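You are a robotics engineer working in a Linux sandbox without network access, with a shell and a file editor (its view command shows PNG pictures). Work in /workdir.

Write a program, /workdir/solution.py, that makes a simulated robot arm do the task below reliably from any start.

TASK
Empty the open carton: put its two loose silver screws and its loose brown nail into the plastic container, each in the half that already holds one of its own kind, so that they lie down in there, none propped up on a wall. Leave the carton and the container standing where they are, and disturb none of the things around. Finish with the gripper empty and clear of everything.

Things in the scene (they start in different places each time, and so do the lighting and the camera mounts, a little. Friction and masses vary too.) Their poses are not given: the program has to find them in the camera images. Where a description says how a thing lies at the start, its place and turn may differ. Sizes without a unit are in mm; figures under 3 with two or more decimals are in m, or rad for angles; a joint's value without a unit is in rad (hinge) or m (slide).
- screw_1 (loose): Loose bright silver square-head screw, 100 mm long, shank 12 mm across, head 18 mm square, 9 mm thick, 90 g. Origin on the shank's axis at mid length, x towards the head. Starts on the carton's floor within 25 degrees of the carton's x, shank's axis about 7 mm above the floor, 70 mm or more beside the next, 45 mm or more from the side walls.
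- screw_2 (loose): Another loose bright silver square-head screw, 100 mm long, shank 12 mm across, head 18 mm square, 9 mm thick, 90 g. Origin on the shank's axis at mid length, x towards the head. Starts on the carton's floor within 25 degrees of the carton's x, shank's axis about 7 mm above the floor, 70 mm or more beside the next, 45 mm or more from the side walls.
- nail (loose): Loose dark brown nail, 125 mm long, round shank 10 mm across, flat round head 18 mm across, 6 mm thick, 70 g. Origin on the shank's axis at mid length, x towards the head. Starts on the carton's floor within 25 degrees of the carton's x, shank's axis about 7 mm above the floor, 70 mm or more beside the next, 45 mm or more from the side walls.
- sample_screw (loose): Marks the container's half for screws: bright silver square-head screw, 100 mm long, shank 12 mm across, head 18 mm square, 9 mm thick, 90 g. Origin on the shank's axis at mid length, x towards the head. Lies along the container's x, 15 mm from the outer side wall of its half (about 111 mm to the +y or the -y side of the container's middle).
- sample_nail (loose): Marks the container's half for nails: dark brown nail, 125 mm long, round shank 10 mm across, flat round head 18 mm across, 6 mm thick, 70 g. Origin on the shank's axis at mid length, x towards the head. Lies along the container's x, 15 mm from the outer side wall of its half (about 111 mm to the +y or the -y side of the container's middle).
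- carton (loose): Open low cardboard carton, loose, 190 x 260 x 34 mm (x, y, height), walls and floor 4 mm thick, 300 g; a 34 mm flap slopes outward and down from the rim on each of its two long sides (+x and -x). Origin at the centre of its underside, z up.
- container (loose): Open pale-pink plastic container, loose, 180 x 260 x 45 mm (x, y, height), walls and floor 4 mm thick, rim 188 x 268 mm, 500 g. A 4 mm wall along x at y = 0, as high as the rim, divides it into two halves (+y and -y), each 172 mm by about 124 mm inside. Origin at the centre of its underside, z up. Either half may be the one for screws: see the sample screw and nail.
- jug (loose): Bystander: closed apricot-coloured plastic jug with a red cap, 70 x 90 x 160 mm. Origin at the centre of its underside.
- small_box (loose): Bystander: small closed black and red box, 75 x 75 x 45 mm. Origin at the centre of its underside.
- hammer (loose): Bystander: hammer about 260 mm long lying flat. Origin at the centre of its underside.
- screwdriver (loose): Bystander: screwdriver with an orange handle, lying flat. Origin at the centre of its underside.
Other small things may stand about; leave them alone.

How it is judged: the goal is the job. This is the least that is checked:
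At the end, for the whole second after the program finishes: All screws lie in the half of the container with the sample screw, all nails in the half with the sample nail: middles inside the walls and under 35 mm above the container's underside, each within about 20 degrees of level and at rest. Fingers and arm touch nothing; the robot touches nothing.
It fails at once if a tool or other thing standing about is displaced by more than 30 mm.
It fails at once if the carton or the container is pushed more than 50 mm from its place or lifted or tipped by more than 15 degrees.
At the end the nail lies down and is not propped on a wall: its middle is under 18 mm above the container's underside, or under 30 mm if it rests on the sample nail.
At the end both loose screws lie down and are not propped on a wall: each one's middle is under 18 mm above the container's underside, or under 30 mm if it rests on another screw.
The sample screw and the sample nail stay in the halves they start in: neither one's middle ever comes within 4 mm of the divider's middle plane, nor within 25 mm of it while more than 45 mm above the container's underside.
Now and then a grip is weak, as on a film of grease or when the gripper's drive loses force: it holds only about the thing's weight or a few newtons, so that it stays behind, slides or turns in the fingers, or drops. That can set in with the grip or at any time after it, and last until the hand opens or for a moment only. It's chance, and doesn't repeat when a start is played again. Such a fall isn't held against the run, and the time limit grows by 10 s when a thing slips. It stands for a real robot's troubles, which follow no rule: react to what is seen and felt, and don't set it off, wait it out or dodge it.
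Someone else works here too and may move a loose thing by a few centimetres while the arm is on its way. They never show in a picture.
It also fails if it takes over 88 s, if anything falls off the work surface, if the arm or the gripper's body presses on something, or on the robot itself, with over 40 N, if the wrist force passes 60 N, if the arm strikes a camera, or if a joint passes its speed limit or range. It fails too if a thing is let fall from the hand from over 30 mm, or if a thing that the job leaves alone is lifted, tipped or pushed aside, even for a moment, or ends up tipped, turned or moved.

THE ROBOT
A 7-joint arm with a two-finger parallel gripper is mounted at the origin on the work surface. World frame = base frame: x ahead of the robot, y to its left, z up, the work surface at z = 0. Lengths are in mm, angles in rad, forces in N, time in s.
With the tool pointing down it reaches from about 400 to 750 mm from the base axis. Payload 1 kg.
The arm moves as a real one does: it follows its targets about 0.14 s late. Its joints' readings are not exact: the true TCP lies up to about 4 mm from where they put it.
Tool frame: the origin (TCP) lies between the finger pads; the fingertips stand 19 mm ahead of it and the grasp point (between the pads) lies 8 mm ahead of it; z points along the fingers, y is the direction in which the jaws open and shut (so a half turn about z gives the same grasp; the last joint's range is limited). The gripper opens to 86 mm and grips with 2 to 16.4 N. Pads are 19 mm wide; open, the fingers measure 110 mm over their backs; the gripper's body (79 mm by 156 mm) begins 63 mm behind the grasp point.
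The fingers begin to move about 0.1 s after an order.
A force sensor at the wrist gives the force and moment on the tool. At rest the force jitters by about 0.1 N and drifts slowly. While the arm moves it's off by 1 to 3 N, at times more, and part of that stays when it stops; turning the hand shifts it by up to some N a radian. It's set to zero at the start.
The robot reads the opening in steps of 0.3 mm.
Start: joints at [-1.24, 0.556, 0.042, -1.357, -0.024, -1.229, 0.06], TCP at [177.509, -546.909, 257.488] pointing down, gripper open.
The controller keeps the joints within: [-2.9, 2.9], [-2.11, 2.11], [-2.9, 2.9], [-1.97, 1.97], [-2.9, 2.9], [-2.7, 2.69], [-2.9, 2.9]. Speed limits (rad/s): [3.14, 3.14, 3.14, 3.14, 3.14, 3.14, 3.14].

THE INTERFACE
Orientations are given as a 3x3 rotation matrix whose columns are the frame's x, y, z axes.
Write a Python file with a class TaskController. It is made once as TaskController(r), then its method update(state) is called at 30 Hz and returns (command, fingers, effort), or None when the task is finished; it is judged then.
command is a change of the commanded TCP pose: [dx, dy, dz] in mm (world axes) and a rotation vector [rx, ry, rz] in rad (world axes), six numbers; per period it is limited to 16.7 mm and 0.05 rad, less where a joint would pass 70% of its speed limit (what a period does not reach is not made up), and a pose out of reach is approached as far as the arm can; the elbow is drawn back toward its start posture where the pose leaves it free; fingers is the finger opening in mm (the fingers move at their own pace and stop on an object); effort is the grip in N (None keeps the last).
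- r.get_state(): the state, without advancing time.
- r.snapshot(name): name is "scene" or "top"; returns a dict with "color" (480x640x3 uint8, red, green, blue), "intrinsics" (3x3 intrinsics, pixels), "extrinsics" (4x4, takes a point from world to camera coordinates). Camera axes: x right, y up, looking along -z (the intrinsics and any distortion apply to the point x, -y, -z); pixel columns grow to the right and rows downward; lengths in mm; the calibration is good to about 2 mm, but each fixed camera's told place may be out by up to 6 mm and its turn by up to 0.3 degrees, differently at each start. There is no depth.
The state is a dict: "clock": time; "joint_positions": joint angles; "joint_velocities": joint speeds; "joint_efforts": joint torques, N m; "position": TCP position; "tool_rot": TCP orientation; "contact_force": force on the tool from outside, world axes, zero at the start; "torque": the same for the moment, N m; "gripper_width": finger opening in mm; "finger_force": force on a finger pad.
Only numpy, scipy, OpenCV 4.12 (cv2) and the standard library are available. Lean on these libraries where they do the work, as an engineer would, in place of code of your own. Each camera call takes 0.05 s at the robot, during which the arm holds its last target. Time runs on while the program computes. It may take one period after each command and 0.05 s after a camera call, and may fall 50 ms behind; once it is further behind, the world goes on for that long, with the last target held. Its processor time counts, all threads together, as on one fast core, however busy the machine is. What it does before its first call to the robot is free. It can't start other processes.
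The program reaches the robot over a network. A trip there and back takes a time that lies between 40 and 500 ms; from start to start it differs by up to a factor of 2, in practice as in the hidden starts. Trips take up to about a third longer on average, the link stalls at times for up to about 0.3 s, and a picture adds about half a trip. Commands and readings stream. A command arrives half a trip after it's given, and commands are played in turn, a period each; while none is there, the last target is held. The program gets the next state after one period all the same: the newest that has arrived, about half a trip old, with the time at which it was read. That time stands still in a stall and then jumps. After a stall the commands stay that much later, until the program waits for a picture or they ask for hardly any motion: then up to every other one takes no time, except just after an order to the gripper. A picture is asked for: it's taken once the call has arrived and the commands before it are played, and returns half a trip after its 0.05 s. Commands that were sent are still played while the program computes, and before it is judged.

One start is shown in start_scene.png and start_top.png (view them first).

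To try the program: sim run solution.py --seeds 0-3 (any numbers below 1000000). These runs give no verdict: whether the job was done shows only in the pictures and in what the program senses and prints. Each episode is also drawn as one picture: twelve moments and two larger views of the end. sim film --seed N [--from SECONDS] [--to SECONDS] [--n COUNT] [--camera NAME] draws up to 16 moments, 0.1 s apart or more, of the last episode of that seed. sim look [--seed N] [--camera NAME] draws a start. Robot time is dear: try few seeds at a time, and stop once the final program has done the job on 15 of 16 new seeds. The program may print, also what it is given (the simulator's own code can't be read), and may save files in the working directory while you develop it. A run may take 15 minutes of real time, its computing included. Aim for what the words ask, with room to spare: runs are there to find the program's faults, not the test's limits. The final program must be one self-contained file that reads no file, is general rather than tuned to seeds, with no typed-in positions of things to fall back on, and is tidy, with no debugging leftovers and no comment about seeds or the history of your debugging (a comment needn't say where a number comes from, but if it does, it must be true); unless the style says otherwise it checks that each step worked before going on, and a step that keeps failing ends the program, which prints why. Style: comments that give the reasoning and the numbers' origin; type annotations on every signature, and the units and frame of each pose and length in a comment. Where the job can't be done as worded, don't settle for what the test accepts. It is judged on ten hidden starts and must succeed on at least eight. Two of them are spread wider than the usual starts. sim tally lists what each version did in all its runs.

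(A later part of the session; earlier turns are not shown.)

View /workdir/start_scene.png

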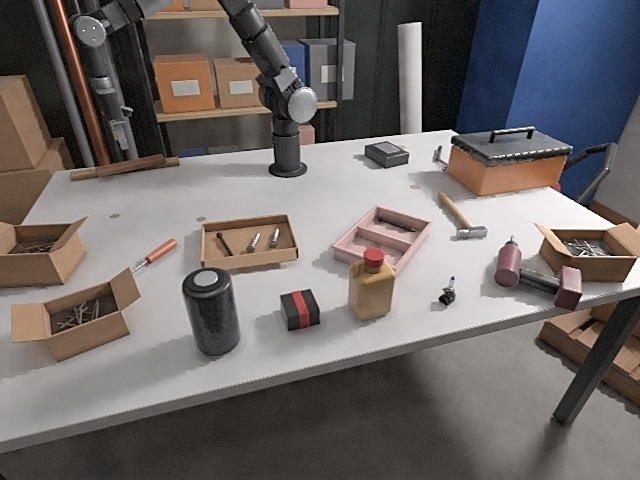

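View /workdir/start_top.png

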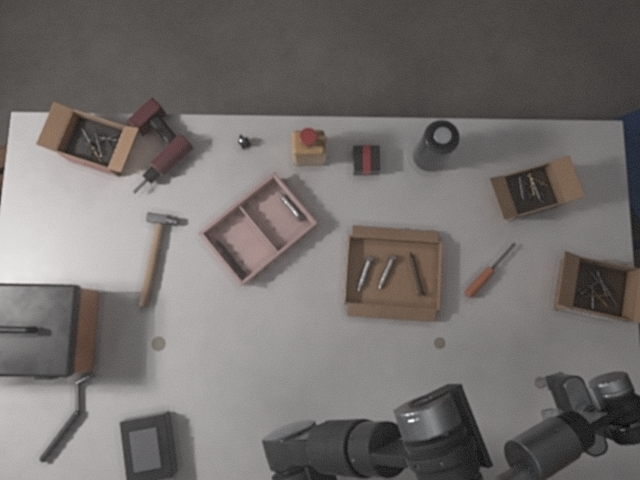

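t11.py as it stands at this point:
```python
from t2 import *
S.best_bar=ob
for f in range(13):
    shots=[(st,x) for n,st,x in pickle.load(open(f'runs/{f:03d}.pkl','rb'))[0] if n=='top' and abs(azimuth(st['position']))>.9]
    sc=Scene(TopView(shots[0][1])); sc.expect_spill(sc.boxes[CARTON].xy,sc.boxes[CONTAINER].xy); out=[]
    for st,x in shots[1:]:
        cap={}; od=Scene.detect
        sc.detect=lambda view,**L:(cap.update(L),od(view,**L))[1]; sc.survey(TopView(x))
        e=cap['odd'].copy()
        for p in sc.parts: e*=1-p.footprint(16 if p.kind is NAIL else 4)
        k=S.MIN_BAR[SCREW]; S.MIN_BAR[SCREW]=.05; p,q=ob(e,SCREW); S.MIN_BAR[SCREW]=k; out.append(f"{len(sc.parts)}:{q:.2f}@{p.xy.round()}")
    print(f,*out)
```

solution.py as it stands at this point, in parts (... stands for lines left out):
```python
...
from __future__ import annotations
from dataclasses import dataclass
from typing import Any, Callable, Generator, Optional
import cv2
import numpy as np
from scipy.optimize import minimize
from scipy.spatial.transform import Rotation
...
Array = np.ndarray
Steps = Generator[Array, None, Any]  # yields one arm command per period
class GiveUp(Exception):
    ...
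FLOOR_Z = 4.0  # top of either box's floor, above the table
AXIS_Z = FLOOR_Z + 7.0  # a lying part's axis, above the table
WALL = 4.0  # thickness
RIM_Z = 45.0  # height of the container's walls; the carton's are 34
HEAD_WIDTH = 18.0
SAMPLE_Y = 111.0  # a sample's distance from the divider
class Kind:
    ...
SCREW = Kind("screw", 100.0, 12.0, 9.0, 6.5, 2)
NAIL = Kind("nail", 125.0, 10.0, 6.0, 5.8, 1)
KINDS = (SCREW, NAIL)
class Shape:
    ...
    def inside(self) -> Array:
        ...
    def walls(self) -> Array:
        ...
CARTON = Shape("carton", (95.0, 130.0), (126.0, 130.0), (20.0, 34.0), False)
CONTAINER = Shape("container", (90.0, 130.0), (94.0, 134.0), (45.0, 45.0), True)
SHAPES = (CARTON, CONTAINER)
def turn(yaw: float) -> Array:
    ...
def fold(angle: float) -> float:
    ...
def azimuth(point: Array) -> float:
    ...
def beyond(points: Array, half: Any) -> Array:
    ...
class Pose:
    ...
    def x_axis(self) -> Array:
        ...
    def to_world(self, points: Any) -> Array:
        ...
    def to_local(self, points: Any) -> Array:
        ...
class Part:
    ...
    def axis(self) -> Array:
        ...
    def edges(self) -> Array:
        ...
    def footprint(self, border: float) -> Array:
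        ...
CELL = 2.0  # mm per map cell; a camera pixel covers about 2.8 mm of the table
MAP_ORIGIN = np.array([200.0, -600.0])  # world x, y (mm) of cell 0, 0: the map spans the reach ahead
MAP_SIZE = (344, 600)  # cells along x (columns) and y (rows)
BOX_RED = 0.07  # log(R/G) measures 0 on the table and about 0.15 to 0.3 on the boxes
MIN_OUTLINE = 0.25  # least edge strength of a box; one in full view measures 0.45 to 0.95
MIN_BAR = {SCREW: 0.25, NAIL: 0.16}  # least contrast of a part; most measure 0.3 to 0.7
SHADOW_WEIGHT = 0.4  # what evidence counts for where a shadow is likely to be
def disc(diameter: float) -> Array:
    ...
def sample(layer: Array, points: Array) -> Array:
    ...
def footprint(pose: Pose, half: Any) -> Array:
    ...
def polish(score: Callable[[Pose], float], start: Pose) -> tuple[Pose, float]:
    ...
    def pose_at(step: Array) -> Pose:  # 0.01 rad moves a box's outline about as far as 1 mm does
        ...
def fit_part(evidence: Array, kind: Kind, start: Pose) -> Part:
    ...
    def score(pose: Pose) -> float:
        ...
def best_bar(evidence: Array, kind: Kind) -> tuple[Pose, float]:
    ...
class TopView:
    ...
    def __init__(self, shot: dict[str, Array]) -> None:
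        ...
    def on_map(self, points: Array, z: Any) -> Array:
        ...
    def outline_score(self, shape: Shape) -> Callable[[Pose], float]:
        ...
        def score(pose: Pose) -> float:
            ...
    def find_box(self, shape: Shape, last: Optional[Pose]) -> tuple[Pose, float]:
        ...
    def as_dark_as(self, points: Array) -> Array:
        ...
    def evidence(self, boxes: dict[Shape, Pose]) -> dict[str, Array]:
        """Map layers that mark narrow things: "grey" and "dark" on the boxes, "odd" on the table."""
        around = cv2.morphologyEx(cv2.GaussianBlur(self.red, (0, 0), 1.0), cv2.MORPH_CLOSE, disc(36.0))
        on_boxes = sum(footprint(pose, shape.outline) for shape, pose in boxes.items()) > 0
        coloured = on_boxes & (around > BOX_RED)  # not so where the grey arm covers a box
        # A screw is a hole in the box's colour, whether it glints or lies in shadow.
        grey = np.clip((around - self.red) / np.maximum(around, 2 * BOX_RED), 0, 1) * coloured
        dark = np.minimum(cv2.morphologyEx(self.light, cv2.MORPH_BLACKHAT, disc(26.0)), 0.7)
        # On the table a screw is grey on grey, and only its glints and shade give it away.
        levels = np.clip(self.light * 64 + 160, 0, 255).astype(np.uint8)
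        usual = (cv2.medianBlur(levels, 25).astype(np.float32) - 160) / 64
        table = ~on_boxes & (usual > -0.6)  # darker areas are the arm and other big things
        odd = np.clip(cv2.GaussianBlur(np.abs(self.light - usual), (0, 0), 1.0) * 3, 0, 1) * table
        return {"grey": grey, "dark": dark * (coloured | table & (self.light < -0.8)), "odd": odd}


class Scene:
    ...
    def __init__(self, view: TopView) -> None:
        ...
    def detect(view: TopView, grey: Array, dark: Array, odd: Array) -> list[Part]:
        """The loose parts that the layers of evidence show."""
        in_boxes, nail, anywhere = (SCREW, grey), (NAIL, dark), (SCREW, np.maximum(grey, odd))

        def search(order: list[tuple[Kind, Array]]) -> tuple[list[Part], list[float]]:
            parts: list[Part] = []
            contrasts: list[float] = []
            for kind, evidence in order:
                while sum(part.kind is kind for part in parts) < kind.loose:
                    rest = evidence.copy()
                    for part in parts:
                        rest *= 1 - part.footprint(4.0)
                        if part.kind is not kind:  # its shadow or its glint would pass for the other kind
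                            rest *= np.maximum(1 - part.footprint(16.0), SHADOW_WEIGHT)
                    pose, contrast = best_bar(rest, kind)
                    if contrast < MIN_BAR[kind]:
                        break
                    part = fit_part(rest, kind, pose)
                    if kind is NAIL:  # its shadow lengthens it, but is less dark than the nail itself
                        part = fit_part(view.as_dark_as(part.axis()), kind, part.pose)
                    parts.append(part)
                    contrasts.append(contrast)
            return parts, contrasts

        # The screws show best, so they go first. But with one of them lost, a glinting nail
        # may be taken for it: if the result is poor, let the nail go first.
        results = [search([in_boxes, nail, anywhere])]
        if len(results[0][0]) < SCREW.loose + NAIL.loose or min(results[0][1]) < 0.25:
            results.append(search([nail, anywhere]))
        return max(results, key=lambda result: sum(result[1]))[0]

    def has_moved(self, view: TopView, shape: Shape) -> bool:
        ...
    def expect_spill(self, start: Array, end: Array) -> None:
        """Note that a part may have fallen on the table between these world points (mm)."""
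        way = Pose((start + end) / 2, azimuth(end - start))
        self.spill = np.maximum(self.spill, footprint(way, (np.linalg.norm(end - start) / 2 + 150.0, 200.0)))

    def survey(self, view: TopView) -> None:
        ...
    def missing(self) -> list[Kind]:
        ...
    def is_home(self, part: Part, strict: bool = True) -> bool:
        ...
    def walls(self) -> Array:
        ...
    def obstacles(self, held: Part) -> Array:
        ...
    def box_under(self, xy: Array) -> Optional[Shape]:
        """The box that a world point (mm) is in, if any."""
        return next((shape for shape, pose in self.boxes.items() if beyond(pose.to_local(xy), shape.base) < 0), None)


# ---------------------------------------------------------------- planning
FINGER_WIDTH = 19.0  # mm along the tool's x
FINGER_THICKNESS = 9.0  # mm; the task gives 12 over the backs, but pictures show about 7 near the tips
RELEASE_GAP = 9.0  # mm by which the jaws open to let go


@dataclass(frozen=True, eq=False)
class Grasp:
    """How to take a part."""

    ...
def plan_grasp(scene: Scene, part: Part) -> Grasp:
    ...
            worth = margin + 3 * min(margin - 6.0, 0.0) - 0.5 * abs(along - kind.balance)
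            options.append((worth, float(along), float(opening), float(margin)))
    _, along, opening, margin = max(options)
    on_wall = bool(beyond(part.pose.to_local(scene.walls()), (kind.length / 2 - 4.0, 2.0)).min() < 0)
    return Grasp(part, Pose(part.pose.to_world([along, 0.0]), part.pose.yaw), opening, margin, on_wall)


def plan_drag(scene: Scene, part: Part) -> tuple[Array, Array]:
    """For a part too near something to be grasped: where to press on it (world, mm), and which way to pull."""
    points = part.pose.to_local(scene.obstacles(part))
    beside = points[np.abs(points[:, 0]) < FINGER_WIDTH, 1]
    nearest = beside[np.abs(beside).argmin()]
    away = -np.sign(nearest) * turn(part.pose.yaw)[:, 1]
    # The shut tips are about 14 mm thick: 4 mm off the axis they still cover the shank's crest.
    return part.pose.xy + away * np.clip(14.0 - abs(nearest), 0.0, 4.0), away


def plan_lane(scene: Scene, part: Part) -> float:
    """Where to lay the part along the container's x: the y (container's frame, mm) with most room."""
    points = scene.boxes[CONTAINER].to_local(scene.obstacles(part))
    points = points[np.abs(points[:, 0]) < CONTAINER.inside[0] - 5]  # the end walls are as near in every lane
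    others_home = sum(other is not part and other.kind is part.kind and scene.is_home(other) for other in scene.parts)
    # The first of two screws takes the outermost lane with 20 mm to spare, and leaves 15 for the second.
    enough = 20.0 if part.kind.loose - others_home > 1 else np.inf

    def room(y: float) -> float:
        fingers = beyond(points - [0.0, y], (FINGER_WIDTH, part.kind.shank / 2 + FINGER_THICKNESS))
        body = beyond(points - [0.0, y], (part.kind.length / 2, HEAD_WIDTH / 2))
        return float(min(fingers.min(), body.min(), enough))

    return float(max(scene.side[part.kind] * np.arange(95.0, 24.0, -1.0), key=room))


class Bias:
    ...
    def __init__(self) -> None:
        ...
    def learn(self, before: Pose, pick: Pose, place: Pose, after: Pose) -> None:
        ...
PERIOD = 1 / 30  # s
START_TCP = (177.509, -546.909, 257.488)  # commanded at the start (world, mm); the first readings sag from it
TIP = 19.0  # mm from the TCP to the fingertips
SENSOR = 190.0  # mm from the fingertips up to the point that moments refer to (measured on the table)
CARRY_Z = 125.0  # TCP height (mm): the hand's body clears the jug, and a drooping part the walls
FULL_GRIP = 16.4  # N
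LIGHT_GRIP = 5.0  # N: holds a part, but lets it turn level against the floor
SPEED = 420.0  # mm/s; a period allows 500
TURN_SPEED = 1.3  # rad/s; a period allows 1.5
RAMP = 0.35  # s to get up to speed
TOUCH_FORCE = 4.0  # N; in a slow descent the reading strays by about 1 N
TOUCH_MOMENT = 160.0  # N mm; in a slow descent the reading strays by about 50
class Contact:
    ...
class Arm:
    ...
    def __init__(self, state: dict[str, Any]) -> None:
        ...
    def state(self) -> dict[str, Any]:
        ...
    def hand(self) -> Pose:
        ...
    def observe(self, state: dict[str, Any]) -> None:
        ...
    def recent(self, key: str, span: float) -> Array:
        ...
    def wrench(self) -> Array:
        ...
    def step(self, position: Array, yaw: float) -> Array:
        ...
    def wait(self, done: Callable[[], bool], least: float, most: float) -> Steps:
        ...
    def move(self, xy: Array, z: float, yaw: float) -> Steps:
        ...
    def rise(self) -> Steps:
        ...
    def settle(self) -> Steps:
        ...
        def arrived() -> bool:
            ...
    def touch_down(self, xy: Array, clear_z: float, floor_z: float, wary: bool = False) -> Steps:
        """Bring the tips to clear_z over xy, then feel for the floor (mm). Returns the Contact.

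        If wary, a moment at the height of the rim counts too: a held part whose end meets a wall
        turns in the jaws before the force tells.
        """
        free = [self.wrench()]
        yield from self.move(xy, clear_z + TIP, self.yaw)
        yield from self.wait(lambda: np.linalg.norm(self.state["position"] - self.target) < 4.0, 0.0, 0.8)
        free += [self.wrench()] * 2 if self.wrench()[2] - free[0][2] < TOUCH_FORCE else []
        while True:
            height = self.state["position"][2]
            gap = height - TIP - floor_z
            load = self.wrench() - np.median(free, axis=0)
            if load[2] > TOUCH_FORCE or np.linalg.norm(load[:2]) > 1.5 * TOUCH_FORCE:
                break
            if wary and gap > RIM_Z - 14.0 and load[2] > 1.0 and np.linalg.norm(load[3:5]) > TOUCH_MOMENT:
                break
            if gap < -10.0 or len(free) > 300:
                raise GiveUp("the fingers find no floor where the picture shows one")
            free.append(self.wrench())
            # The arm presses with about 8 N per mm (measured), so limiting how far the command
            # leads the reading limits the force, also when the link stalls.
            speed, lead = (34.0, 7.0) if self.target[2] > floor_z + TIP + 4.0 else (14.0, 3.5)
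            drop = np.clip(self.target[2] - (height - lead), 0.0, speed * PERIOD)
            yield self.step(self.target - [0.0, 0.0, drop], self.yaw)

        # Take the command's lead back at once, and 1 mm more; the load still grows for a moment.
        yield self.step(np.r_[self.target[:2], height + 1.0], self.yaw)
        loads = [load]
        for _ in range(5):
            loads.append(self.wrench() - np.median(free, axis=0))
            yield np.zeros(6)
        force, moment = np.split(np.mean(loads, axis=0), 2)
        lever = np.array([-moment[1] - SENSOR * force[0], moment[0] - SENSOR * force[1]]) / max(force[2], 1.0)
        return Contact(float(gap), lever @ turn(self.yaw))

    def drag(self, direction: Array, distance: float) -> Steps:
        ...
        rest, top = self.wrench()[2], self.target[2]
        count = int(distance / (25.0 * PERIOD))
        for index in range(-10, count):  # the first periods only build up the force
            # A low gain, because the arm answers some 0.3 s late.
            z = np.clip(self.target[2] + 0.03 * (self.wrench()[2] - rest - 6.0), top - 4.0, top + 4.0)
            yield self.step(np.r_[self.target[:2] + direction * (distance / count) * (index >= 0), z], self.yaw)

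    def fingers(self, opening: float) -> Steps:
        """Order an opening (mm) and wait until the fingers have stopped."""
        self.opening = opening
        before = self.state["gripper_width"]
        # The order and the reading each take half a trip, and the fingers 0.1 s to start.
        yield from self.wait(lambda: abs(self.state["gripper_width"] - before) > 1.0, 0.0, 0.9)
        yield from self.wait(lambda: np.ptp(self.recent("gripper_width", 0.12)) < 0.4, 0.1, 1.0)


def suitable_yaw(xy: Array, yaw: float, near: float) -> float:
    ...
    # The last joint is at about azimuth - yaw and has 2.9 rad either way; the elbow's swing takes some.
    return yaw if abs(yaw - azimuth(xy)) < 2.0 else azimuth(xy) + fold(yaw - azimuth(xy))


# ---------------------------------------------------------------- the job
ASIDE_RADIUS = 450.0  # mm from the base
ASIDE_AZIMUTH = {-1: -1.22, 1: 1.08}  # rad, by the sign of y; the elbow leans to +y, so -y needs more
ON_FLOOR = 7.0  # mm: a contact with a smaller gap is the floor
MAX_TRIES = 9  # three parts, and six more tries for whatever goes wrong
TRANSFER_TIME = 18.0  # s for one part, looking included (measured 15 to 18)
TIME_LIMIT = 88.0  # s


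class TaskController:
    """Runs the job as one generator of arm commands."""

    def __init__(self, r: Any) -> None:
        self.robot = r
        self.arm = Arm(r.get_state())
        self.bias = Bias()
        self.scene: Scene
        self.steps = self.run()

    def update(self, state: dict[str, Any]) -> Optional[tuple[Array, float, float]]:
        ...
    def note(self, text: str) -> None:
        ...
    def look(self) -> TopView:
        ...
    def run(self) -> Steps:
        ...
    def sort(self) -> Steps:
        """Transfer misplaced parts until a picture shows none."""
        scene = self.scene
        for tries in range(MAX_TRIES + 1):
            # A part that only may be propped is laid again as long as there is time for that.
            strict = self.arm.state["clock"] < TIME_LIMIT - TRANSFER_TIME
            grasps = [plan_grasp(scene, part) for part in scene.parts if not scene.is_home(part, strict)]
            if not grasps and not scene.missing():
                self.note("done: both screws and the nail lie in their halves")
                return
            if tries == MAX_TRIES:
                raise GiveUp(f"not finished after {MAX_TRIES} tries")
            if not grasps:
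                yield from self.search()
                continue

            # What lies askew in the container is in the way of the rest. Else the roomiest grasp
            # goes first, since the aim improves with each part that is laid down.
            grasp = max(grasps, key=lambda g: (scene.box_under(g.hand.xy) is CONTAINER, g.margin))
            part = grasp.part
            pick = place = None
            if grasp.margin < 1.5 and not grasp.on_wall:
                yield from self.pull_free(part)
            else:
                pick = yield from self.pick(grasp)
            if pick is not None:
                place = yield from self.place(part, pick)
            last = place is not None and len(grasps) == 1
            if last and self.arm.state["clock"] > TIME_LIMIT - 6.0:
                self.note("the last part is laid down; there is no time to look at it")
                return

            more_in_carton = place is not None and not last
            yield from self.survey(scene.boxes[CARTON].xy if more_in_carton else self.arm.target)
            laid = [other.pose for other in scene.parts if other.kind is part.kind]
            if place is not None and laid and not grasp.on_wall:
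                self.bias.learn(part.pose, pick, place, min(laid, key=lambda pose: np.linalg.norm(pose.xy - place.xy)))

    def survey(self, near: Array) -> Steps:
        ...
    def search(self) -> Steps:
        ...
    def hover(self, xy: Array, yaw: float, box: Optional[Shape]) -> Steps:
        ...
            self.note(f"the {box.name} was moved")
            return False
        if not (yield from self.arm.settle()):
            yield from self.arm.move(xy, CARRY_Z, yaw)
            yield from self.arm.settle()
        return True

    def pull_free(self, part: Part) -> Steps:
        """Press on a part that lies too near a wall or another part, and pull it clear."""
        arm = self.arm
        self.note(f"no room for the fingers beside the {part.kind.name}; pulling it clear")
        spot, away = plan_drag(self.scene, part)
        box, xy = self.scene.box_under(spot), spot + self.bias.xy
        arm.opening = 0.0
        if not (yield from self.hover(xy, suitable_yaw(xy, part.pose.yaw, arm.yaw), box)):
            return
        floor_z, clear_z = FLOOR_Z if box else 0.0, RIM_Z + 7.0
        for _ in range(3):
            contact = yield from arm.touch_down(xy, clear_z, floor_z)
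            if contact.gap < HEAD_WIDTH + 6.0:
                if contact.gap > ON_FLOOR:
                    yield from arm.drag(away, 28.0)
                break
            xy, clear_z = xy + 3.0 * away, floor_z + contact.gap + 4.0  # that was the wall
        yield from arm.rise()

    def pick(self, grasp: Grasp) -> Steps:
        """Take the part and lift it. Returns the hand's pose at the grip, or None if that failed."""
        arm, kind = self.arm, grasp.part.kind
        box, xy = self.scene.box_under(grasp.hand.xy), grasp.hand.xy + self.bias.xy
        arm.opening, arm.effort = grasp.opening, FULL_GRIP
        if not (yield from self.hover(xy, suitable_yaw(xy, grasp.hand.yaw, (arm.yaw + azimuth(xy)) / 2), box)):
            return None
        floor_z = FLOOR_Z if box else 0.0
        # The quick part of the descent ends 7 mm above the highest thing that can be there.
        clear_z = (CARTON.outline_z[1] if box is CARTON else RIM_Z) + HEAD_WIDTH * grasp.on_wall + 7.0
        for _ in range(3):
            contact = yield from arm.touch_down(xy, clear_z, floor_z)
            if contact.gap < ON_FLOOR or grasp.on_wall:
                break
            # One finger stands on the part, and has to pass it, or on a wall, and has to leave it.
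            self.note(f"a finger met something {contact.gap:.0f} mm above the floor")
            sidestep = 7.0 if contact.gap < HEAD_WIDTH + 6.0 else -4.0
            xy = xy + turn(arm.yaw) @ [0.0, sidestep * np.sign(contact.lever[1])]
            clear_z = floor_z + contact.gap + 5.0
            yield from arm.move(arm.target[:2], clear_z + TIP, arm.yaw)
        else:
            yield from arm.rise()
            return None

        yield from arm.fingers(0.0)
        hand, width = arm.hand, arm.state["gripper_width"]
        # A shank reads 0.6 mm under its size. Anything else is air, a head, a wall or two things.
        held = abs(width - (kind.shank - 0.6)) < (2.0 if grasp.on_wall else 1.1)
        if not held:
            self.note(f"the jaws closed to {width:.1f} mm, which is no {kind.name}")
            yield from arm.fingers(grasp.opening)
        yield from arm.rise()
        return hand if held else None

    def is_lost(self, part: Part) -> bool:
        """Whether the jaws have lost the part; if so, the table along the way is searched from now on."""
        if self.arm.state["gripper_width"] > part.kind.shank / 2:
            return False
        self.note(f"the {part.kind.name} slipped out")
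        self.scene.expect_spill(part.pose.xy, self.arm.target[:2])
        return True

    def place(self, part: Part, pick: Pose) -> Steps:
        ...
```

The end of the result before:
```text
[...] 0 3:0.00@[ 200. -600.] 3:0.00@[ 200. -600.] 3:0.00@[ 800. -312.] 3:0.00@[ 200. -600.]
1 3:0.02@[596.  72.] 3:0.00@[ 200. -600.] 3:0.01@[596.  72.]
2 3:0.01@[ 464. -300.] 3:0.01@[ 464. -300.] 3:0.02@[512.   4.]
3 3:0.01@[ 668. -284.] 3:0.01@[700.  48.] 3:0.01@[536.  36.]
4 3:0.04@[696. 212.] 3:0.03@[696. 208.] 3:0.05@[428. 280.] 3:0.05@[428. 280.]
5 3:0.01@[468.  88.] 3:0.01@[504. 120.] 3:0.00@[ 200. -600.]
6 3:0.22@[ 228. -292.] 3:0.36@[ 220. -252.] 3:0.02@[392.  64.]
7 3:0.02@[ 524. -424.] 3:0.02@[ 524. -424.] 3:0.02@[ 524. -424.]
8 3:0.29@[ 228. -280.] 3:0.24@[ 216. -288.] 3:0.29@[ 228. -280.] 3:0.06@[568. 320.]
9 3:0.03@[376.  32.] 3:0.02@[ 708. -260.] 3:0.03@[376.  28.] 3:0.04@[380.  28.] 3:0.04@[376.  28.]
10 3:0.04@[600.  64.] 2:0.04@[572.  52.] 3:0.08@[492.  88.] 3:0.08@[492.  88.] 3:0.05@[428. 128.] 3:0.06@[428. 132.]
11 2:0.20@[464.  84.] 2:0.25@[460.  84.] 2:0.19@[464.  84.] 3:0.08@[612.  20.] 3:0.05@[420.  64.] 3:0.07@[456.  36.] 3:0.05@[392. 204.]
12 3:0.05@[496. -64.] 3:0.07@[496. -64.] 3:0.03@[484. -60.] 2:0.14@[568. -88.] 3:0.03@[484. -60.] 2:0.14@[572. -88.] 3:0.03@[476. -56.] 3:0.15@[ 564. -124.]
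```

```bash
cd /workdir; python3 - <<'E'
exec(open('ed.py').read())
between("        # Take the command's lead back at once","    def fingers(",'''        # Friction in the joints keeps the tips pressed down unless the command goes well above the
        # contact, and a pressed finger would drag the box along when it opens or shuts.
        yield self.step(np.r_[self.target[:2], height + 4.0], self.yaw)
        rest, loads = np.median(free, axis=0), [load]
        while len(loads) < 6 or loads[-1][2] > 2.5 and len(loads) < 30:
            loads.append(self.wrench() - rest)
            yield np.zeros(6)
        yield self.step(np.r_[self.target[:2], height + 1.0], self.yaw)

        force, moment = np.split(np.mean(loads[:6], axis=0), 2)
        lever = np.array([-moment[1] - SENSOR * force[0], moment[0] - SENSOR * force[1]]) / max(force[2], 1.0)
        return Contact(float(gap), lever @ turn(self.yaw))

    def drag(self, shift: Array) -> Steps:
        """Press on what the tips have just touched and slide them by shift (world x, y; mm)."""
        yield from self.wait(lambda: True, 0.3, 0.3)
        rest, top = self.wrench()[2], self.target[2]
        yield self.step(self.target - [0.0, 0.0, 1.5], self.yaw)
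        count = int(np.linalg.norm(shift) / (30.0 * PERIOD)) + 1  # at 30 mm/s
        for index in range(-10, count):  # the first periods only build up the force
            # Aim at 7 N with a low gain, because the arm answers some 0.3 s late.
            z = np.clip(self.target[2] + 0.02 * (self.wrench()[2] - rest - 7.0), top - 5.0, top + 3.0)
            yield self.step(np.r_[self.target[:2] + shift / count * (index >= 0), z], self.yaw)
        yield from self.wait(lambda: True, 0.2, 0.2)

''')
between("def plan_drag","def plan_lane",'''def plan_drag(scene: Scene, part: Part) -> tuple[Array, Array, float]:
    """For a part too near something to be grasped: where to press on it, which way to pull (world) and how far (mm)."""
    points = part.pose.to_local(scene.obstacles(part))
    beside = points[np.abs(points[:, 0]) < FINGER_WIDTH, 1]
    nearest = beside[np.abs(beside).argmin()]
    ahead = np.abs(beside[beside * nearest < 0]).min(initial=100.0)
    # The tips lie across the part and keep 2 mm from the obstacle, as far as they then still cover its crest.
    offset = np.clip(FINGER_WIDTH / 2 + 2.0 - abs(nearest), 0.0, 7.0)
    away = -np.sign(nearest) * turn(part.pose.yaw)[:, 1]
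    return part.pose.xy + offset * away, away, float(np.clip((ahead - abs(nearest)) / 2, 6.0, 24.0))


''')
between("    def pull_free","    def pick(",'''    def pull_free(self, part: Part) -> Steps:
        """Press on a part that lies too near a wall or another part, and pull it clear."""
        arm = self.arm
        self.note(f"no room for the fingers beside the {part.kind.name}; pulling it clear")
        spot, away, distance = plan_drag(self.scene, part)
        box, xy = self.scene.box_under(spot), spot + self.bias.xy
        arm.opening = 0.0
        # The jaws go along the part: the fingers' backs flare higher up, their sides do not.
        if not (yield from self.hover(xy, suitable_yaw(xy, azimuth(away), arm.yaw), box)):
            return
        floor_z, clear_z = FLOOR_Z if box else 0.0, RIM_Z + 7.0
        # The round nail rolls out from under the tips after some mm, so it gets a second stroke.
        strokes = 2 if part.kind is NAIL else 1
        for _ in range(4):
            gap = (yield from arm.touch_down(xy, clear_z, floor_z)).gap
            if ON_FLOOR < gap < ON_PART:
                yield from arm.drag(away * distance)
                strokes -= 1
            if gap <= ON_FLOOR or strokes == 0:
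                break
            xy, clear_z = xy + 3.0 * away, floor_z + gap + 5.0
            yield from arm.move(arm.target[:2], clear_z + TIP, arm.yaw)
        yield from arm.rise()

''')
rep("contact.gap < HEAD_WIDTH + 6.0 else -4.0","contact.gap < ON_PART else -4.0")
rep("ON_FLOOR = 7.0  # mm: a contact with a smaller gap is the floor\n","""ON_FLOOR = 7.0  # mm: a contact with a smaller gap is the floor
ON_PART = 18.0  # mm: up to this gap it is a shank, 13 mm high; above it, a wall
""")
rep("RELEASE_GAP = 9.0","RELEASE_GAP = 10.0")
rep("""        table = ~on_boxes & (usual > -0.6)  # darker areas are the arm and other big things
        odd = np.clip(cv2.GaussianBlur(np.abs(self.light - usual), (0, 0), 1.0) * 3, 0, 1) * table""",
"""        table = ~on_boxes & (cv2.erode(np.where(on_boxes, 0, usual), disc(50.0)) > -0.85)  # not the dark arm
        odd = np.clip(cv2.GaussianBlur(np.abs(self.light - usual), (0, 0), 1.0) * 6, 0, 1) * table""")
rep("""        self.spill = np.maximum(self.spill, footprint(way, (np.linalg.norm(end - start) / 2 + 150.0, 200.0)))
""","""        self.spill = np.maximum(self.spill, footprint(way, (np.linalg.norm(end - start) / 2 + 150.0, 200.0)))
        self.spill[:, :int((300.0 - MAP_ORIGIN[0]) / CELL)] = 0  # up to x = 300 mm the parked arm shows
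""")
rep("""        results = [search([in_boxes, nail, anywhere])]
        if len(results[0][0]) < SCREW.loose + NAIL.loose or min(results[0][1]) < 0.25:
            results.append(search([nail, anywhere]))
        return max(results, key=lambda result: sum(result[1]))[0]
""","""        found, clarity = search([in_boxes, nail, anywhere])
        if len(found) < SCREW.loose + NAIL.loose or min(clarity) < 0.25:
            other, other_clarity = search([nail, anywhere])
            if sum(other_clarity) > sum(clarity) + 0.1:
                return other
        return found
""")
rep("""            if not grasps:
                yield from self.search()""","""            if self.arm.state["clock"] > self.deadline - LAST_TRANSFER_TIME:
                raise GiveUp("there is no time for another try")
            if not grasps:
                yield from self.search()""")
rep('strict = self.arm.state["clock"] < TIME_LIMIT - TRANSFER_TIME','strict = self.arm.state["clock"] < TIME_LIMIT - TRANSFER_TIME')
rep("TRANSFER_TIME = 18.0  # s for one part, looking included (measured 15 to 18)\nTIME_LIMIT = 88.0  # s\n","""TRANSFER_TIME = 18.0  # s for one part, looking included, with some to spare
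LAST_TRANSFER_TIME = 11.0  # s for one part at best, without the look afterwards
TIME_LIMIT = 88.0  # s
SLIP_ALLOWANCE = 10.0  # s by which the limit grows when a thing slips
""")
rep("        self.bias = Bias()\n","        self.bias = Bias()\n        self.deadline = TIME_LIMIT  # s on the robot's clock\n")
rep('''slipped out")
''','''slipped out")
        self.deadline = TIME_LIMIT + SLIP_ALLOWANCE
''')
save()
E
python3 t11.py; cat solution.py tail.py inj.py > devi.py; sim run devi.py --seeds 104,114,127,129
```

```text
0 3:0.03@[532. -40.] 3:0.02@[560. -48.] 3:0.03@[528. -36.] 3:0.04@[ 412. -136.]
1 3:0.03@[596.  72.] 3:0.03@[616. -24.] 3:0.03@[596.  72.]
2 3:0.03@[344. 200.] 3:0.03@[344. 196.] 3:0.03@[344. 192.]
3 3:0.02@[ 388. -212.] 3:0.02@[700.  48.] 3:0.02@[460. -60.]
4 3:0.02@[404.  44.] 3:0.03@[408.  40.] 3:0.06@[424. 276.] 3:0.06@[424. 276.]
5 3:0.02@[608. -12.] 3:0.02@[604.  12.] 3:0.02@[612.   8.]
6 3:0.02@[432. -48.] 3:0.04@[416.  48.] 3:0.03@[412.  52.]
7 3:0.05@[ 320. -240.] 3:0.04@[ 320. -244.] 3:0.04@[ 520. -428.]
8 3:0.06@[452.  48.] 3:0.06@[452.  52.] 3:0.04@[572. 316.] 3:0.13@[568. 320.]
9 3:0.06@[376.  28.] 3:0.05@[ 708. -260.] 3:0.07@[376.  28.] 3:0.09@[376.  28.] 3:0.09@[376.  28.]
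10 3:0.09@[628.  68.] 2:0.08@[532.  60.] 3:0.16@[492.  88.] 3:0.16@[480.  96.] 3:0.10@[532.  68.] 3:0.12@[564.  60.]
11 3:0.09@[480.  60.] 3:0.18@[444.  64.] 3:0.11@[616.  40.] 3:0.17@[440.  64.] 3:0.17@[440.  64.] 3:0.18@[456.  36.] 3:0.09@[660.  44.]
12 3:0.10@[512. -68.] 3:0.13@[496. -64.] 3:0.05@[480. -60.] 2:0.27@[568. -88.] 3:0.05@[484. -60.] 2:0.27@[572. -88.] 3:0.05@[484. -60.] 3:0.32@[ 556. -120.]
seed 104: stopped at 88.00 s: out of time (88.0 s, 1.72 s of it while the program computed)
  peaks (forces smoothed over 0.04 s; joint_speed as a share of its limit): {'wrist_N': 17.19, 'joint_speed': 0.41}
  printed:
          pick nail at [559.7  82.3] open 49.0 margin 19 wall False bias [0. 0.]
          touch gap 1.9 lever [-5.5 11.7] w 48.9
          INJECT drop at 0.41
    [  8.3 s] the nail slipped out
          pick screw at [522.4 130.8] open 48.0 margin 18 wall False bias [0. 0.]
          touch gap 1.7 lever [-2.9  1.3] w 48.0
          touch gap 3.6 lever [-11.7   4.8] w 11.4
    [ 23.0 s] laid the screw down
          pick screw at [634.6  38.5] open 51.0 margin 18 wall False bias [-1.4 -1.7]
          touch gap 2.4 lever [  9.6 -28.2] w 51.0
          INJECT drop at 0.28
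    [ 34.6 s] the screw slipped out
          pick nail at [ 566.7 -142.3] open 19.0 margin -9 wall True bias [-1.4 -1.7]
          touch gap 46.8 lever [  0.2 -10.1] w 18.9
    [ 41.4 s] the jaws closed to 0.6 mm, which is no nail
          pick nail at [ 566.2 -142.3] open 19.0 margin -9 wall True bias [-1.4 -1.7]
          touch gap 46.8 lever [ -1.8 -17.6] w 18.9
    [ 50.0 s] the jaws closed to 0.6 mm, which is no nail
          pick nail at [ 562.7 -139.7] open 16.0 margin -9 wall True bias [-1.4 -1.7]
          touch gap 46.9 lever [ -4.1 -15. ] w 15.9
    [ 58.4 s] the jaws closed to 0.6 mm, which is no nail
          pick nail at [ 563.8 -139.1] open 16.0 margin -9 wall True bias [-1.4 -1.7]
          touch gap 46.9 lever [ -3.6 -16.6] w 15.9
    [ 66.8 s] the jaws closed to 0.6 mm, which is no nail
          pick nail at [ 564.7 -138.6] open 58.0 margin -8 wall True bias [-1.4 -1.7]
          touch gap 17.3 lever [  3.6 -28.2] w 57.9
    [ 75.7 s] the jaws closed to 4.2 mm, which is no nail
          pick nail at [ 592.3 -130.2] open 52.0 margin -8 wall True bias [-1.4 -1.7]
          touch gap 5.9 lever [ -4.8 -31.1] w 51.9
    [ 86.0 s] the jaws closed to 28.8 mm, which is no nail
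    runs/016.pkl
seed 114: ran (52.12 s, 1.06 s of it while the program computed)
  peaks (forces smoothed over 0.04 s; joint_speed as a share of its limit): {'wrist_N': 14.7, 'joint_speed': 0.34}
  printed:
          pick nail at [ 453.  -127.2] open 55.0 margin 22 wall False bias [0. 0.]
          touch gap 1.5 lever [-6.7 20.1] w 54.9
          INJECT drop at 0.9
    [  8.0 s] the nail slipped out
          pick screw at [ 385.8 -240.5] open 54.0 margin 20 wall False bias [0. 0.]
          touch gap 1.4 lever [ -6.  -16.3] w 54.0
          touch gap 2.8 lever [-5.1 -2.3] w 11.4
    [ 22.2 s] laid the screw down
          pick screw at [ 426.  -187.9] open 60.0 margin 24 wall False bias [1.6 6.3]
          touch gap 1.4 lever [ 3.9 17.1] w 60.0
          INJECT drop at 0.69
    [ 32.4 s] the screw slipped out
          pick screw at [610.1  34.6] open 24.0 margin 5 wall True bias [1.6 6.3]
          touch gap 2.1 lever [1.6 8.9] w 24.0
          touch gap 17.5 lever [-27.1  -1.4] w 11.4
    [ 45.8 s] the screw or a finger met something 18 mm above the floor
          touch gap 8.6 lever [  0.1 -10.6] w 11.7
    [ 47.9 s] laid the screw down
    [ 50.4 s] done: both screws and the nail lie in their halves
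    runs/013.pkl
seed 127: ran (72.78 s, 1.19 s of it while the program computed)
  peaks (forces smoothed over 0.04 s; joint_speed as a share of its limit): {'wrist_N': 16.73, 'joint_speed': 0.41}
  printed:
          pick screw at [489.6 199.4] open 51.0 margin 19 wall False bias [0. 0.]
          touch gap 1.8 lever [ 2.9 20.3] w 51.0
          INJECT drop at 0.5
    [  9.0 s] the screw slipped out
          pick screw at [486.4 -59.2] open 36.0 margin 12 wall False bias [0. 0.]
          touch gap 1.6 lever [ 0.8 24.8] w 36.0
          touch gap 2.8 lever [ 5.  -2.2] w 11.4
    [ 22.0 s] laid the screw down
          pick screw at [455.4 147.4] open 60.0 margin 24 wall False bias [-0.8 -3. ]
          touch gap 1.6 lever [-5.6 32.2] w 60.0
          INJECT drop at 0.5
    [ 31.9 s] the screw slipped out
          pick screw at [472.  -48.5] open 33.0 margin 10 wall False bias [-0.8 -3. ]
          touch gap 1.5 lever [ 2.3 15.8] w 33.0
    [ 39.9 s] the screw slipped out
          pick screw at [472.6 -47.5] open 30.0 margin 9 wall False bias [-0.8 -3. ]
          touch gap 1.5 lever [-0.4 12.2] w 30.0
          touch gap 2.6 lever [-2.9 -2.4] w 11.4
    [ 53.0 s] laid the screw down
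          pick nail at [515.3 264. ] open 46.0 margin 18 wall False bias [-1.  -3.5]
          touch gap 2.0 lever [-2.6 17.7] w 45.9
          touch gap 3.9 lever [1.7 0.3] w 9.3
    [ 68.9 s] laid the nail down
    [ 71.1 s] done: both screws and the nail lie in their halves
    runs/015.pkl
seed 129: ran (69.95 s, 1.07 s of it while the program computed)
  peaks (forces smoothed over 0.04 s; joint_speed as a share of its limit): {'wrist_N': 14.35, 'joint_speed': 0.44}
  printed:
          pick screw at [ 522.9 -263.8] open 54.0 margin 20 wall False bias [0. 0.]
          touch gap 2.0 lever [-4.5 31.2] w 54.0
          INJECT drop at 0.5
    [  9.8 s] the screw slipped out
          pick screw at [619.6 -43.7] open 60.0 margin 24 wall False bias [0. 0.]
          touch gap 2.2 lever [-9.3 22.8] w 60.0
          touch gap 2.5 lever [ 0.9 -2.1] w 11.4
    [ 24.5 s] laid the screw down
          pick screw at [ 476.2 -210.5] open 48.0 margin 17 wall False bias [ 3.6 -6.1]
          touch gap 1.7 lever [  2.1 -26.9] w 48.0
          INJECT drop at 0.39
    [ 35.6 s] the screw slipped out
          pick nail at [ 425.4 -184.6] open 58.0 margin 24 wall False bias [ 3.6 -6.1]
          touch gap 1.6 lever [  2.8 -30. ] w 57.9
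          touch gap 3.4 lever [1.1 6.8] w 9.3
    [ 49.6 s] laid the nail down
          pick screw at [575.7 -48.7] open 60.0 margin 24 wall False bias [ 2.1 -6.2]
          touch gap 2.1 lever [  3.8 -31. ] w 60.0
          touch gap 2.2 lever [0.1 1.1] w 11.4
    [ 66.0 s] laid the screw down
    [ 68.2 s] done: both screws and the nail lie in their halves
    runs/014.pkl
seed 104 drawn, picture: /workdir/pics/film_59_104.png
seed 114 drawn, picture: /workdir/pics/film_59_114.png
seed 127 drawn, picture: /workdir/pics/film_59_127.png
seed 129 drawn, picture: /workdir/pics/film_59_129.png
4 run
```

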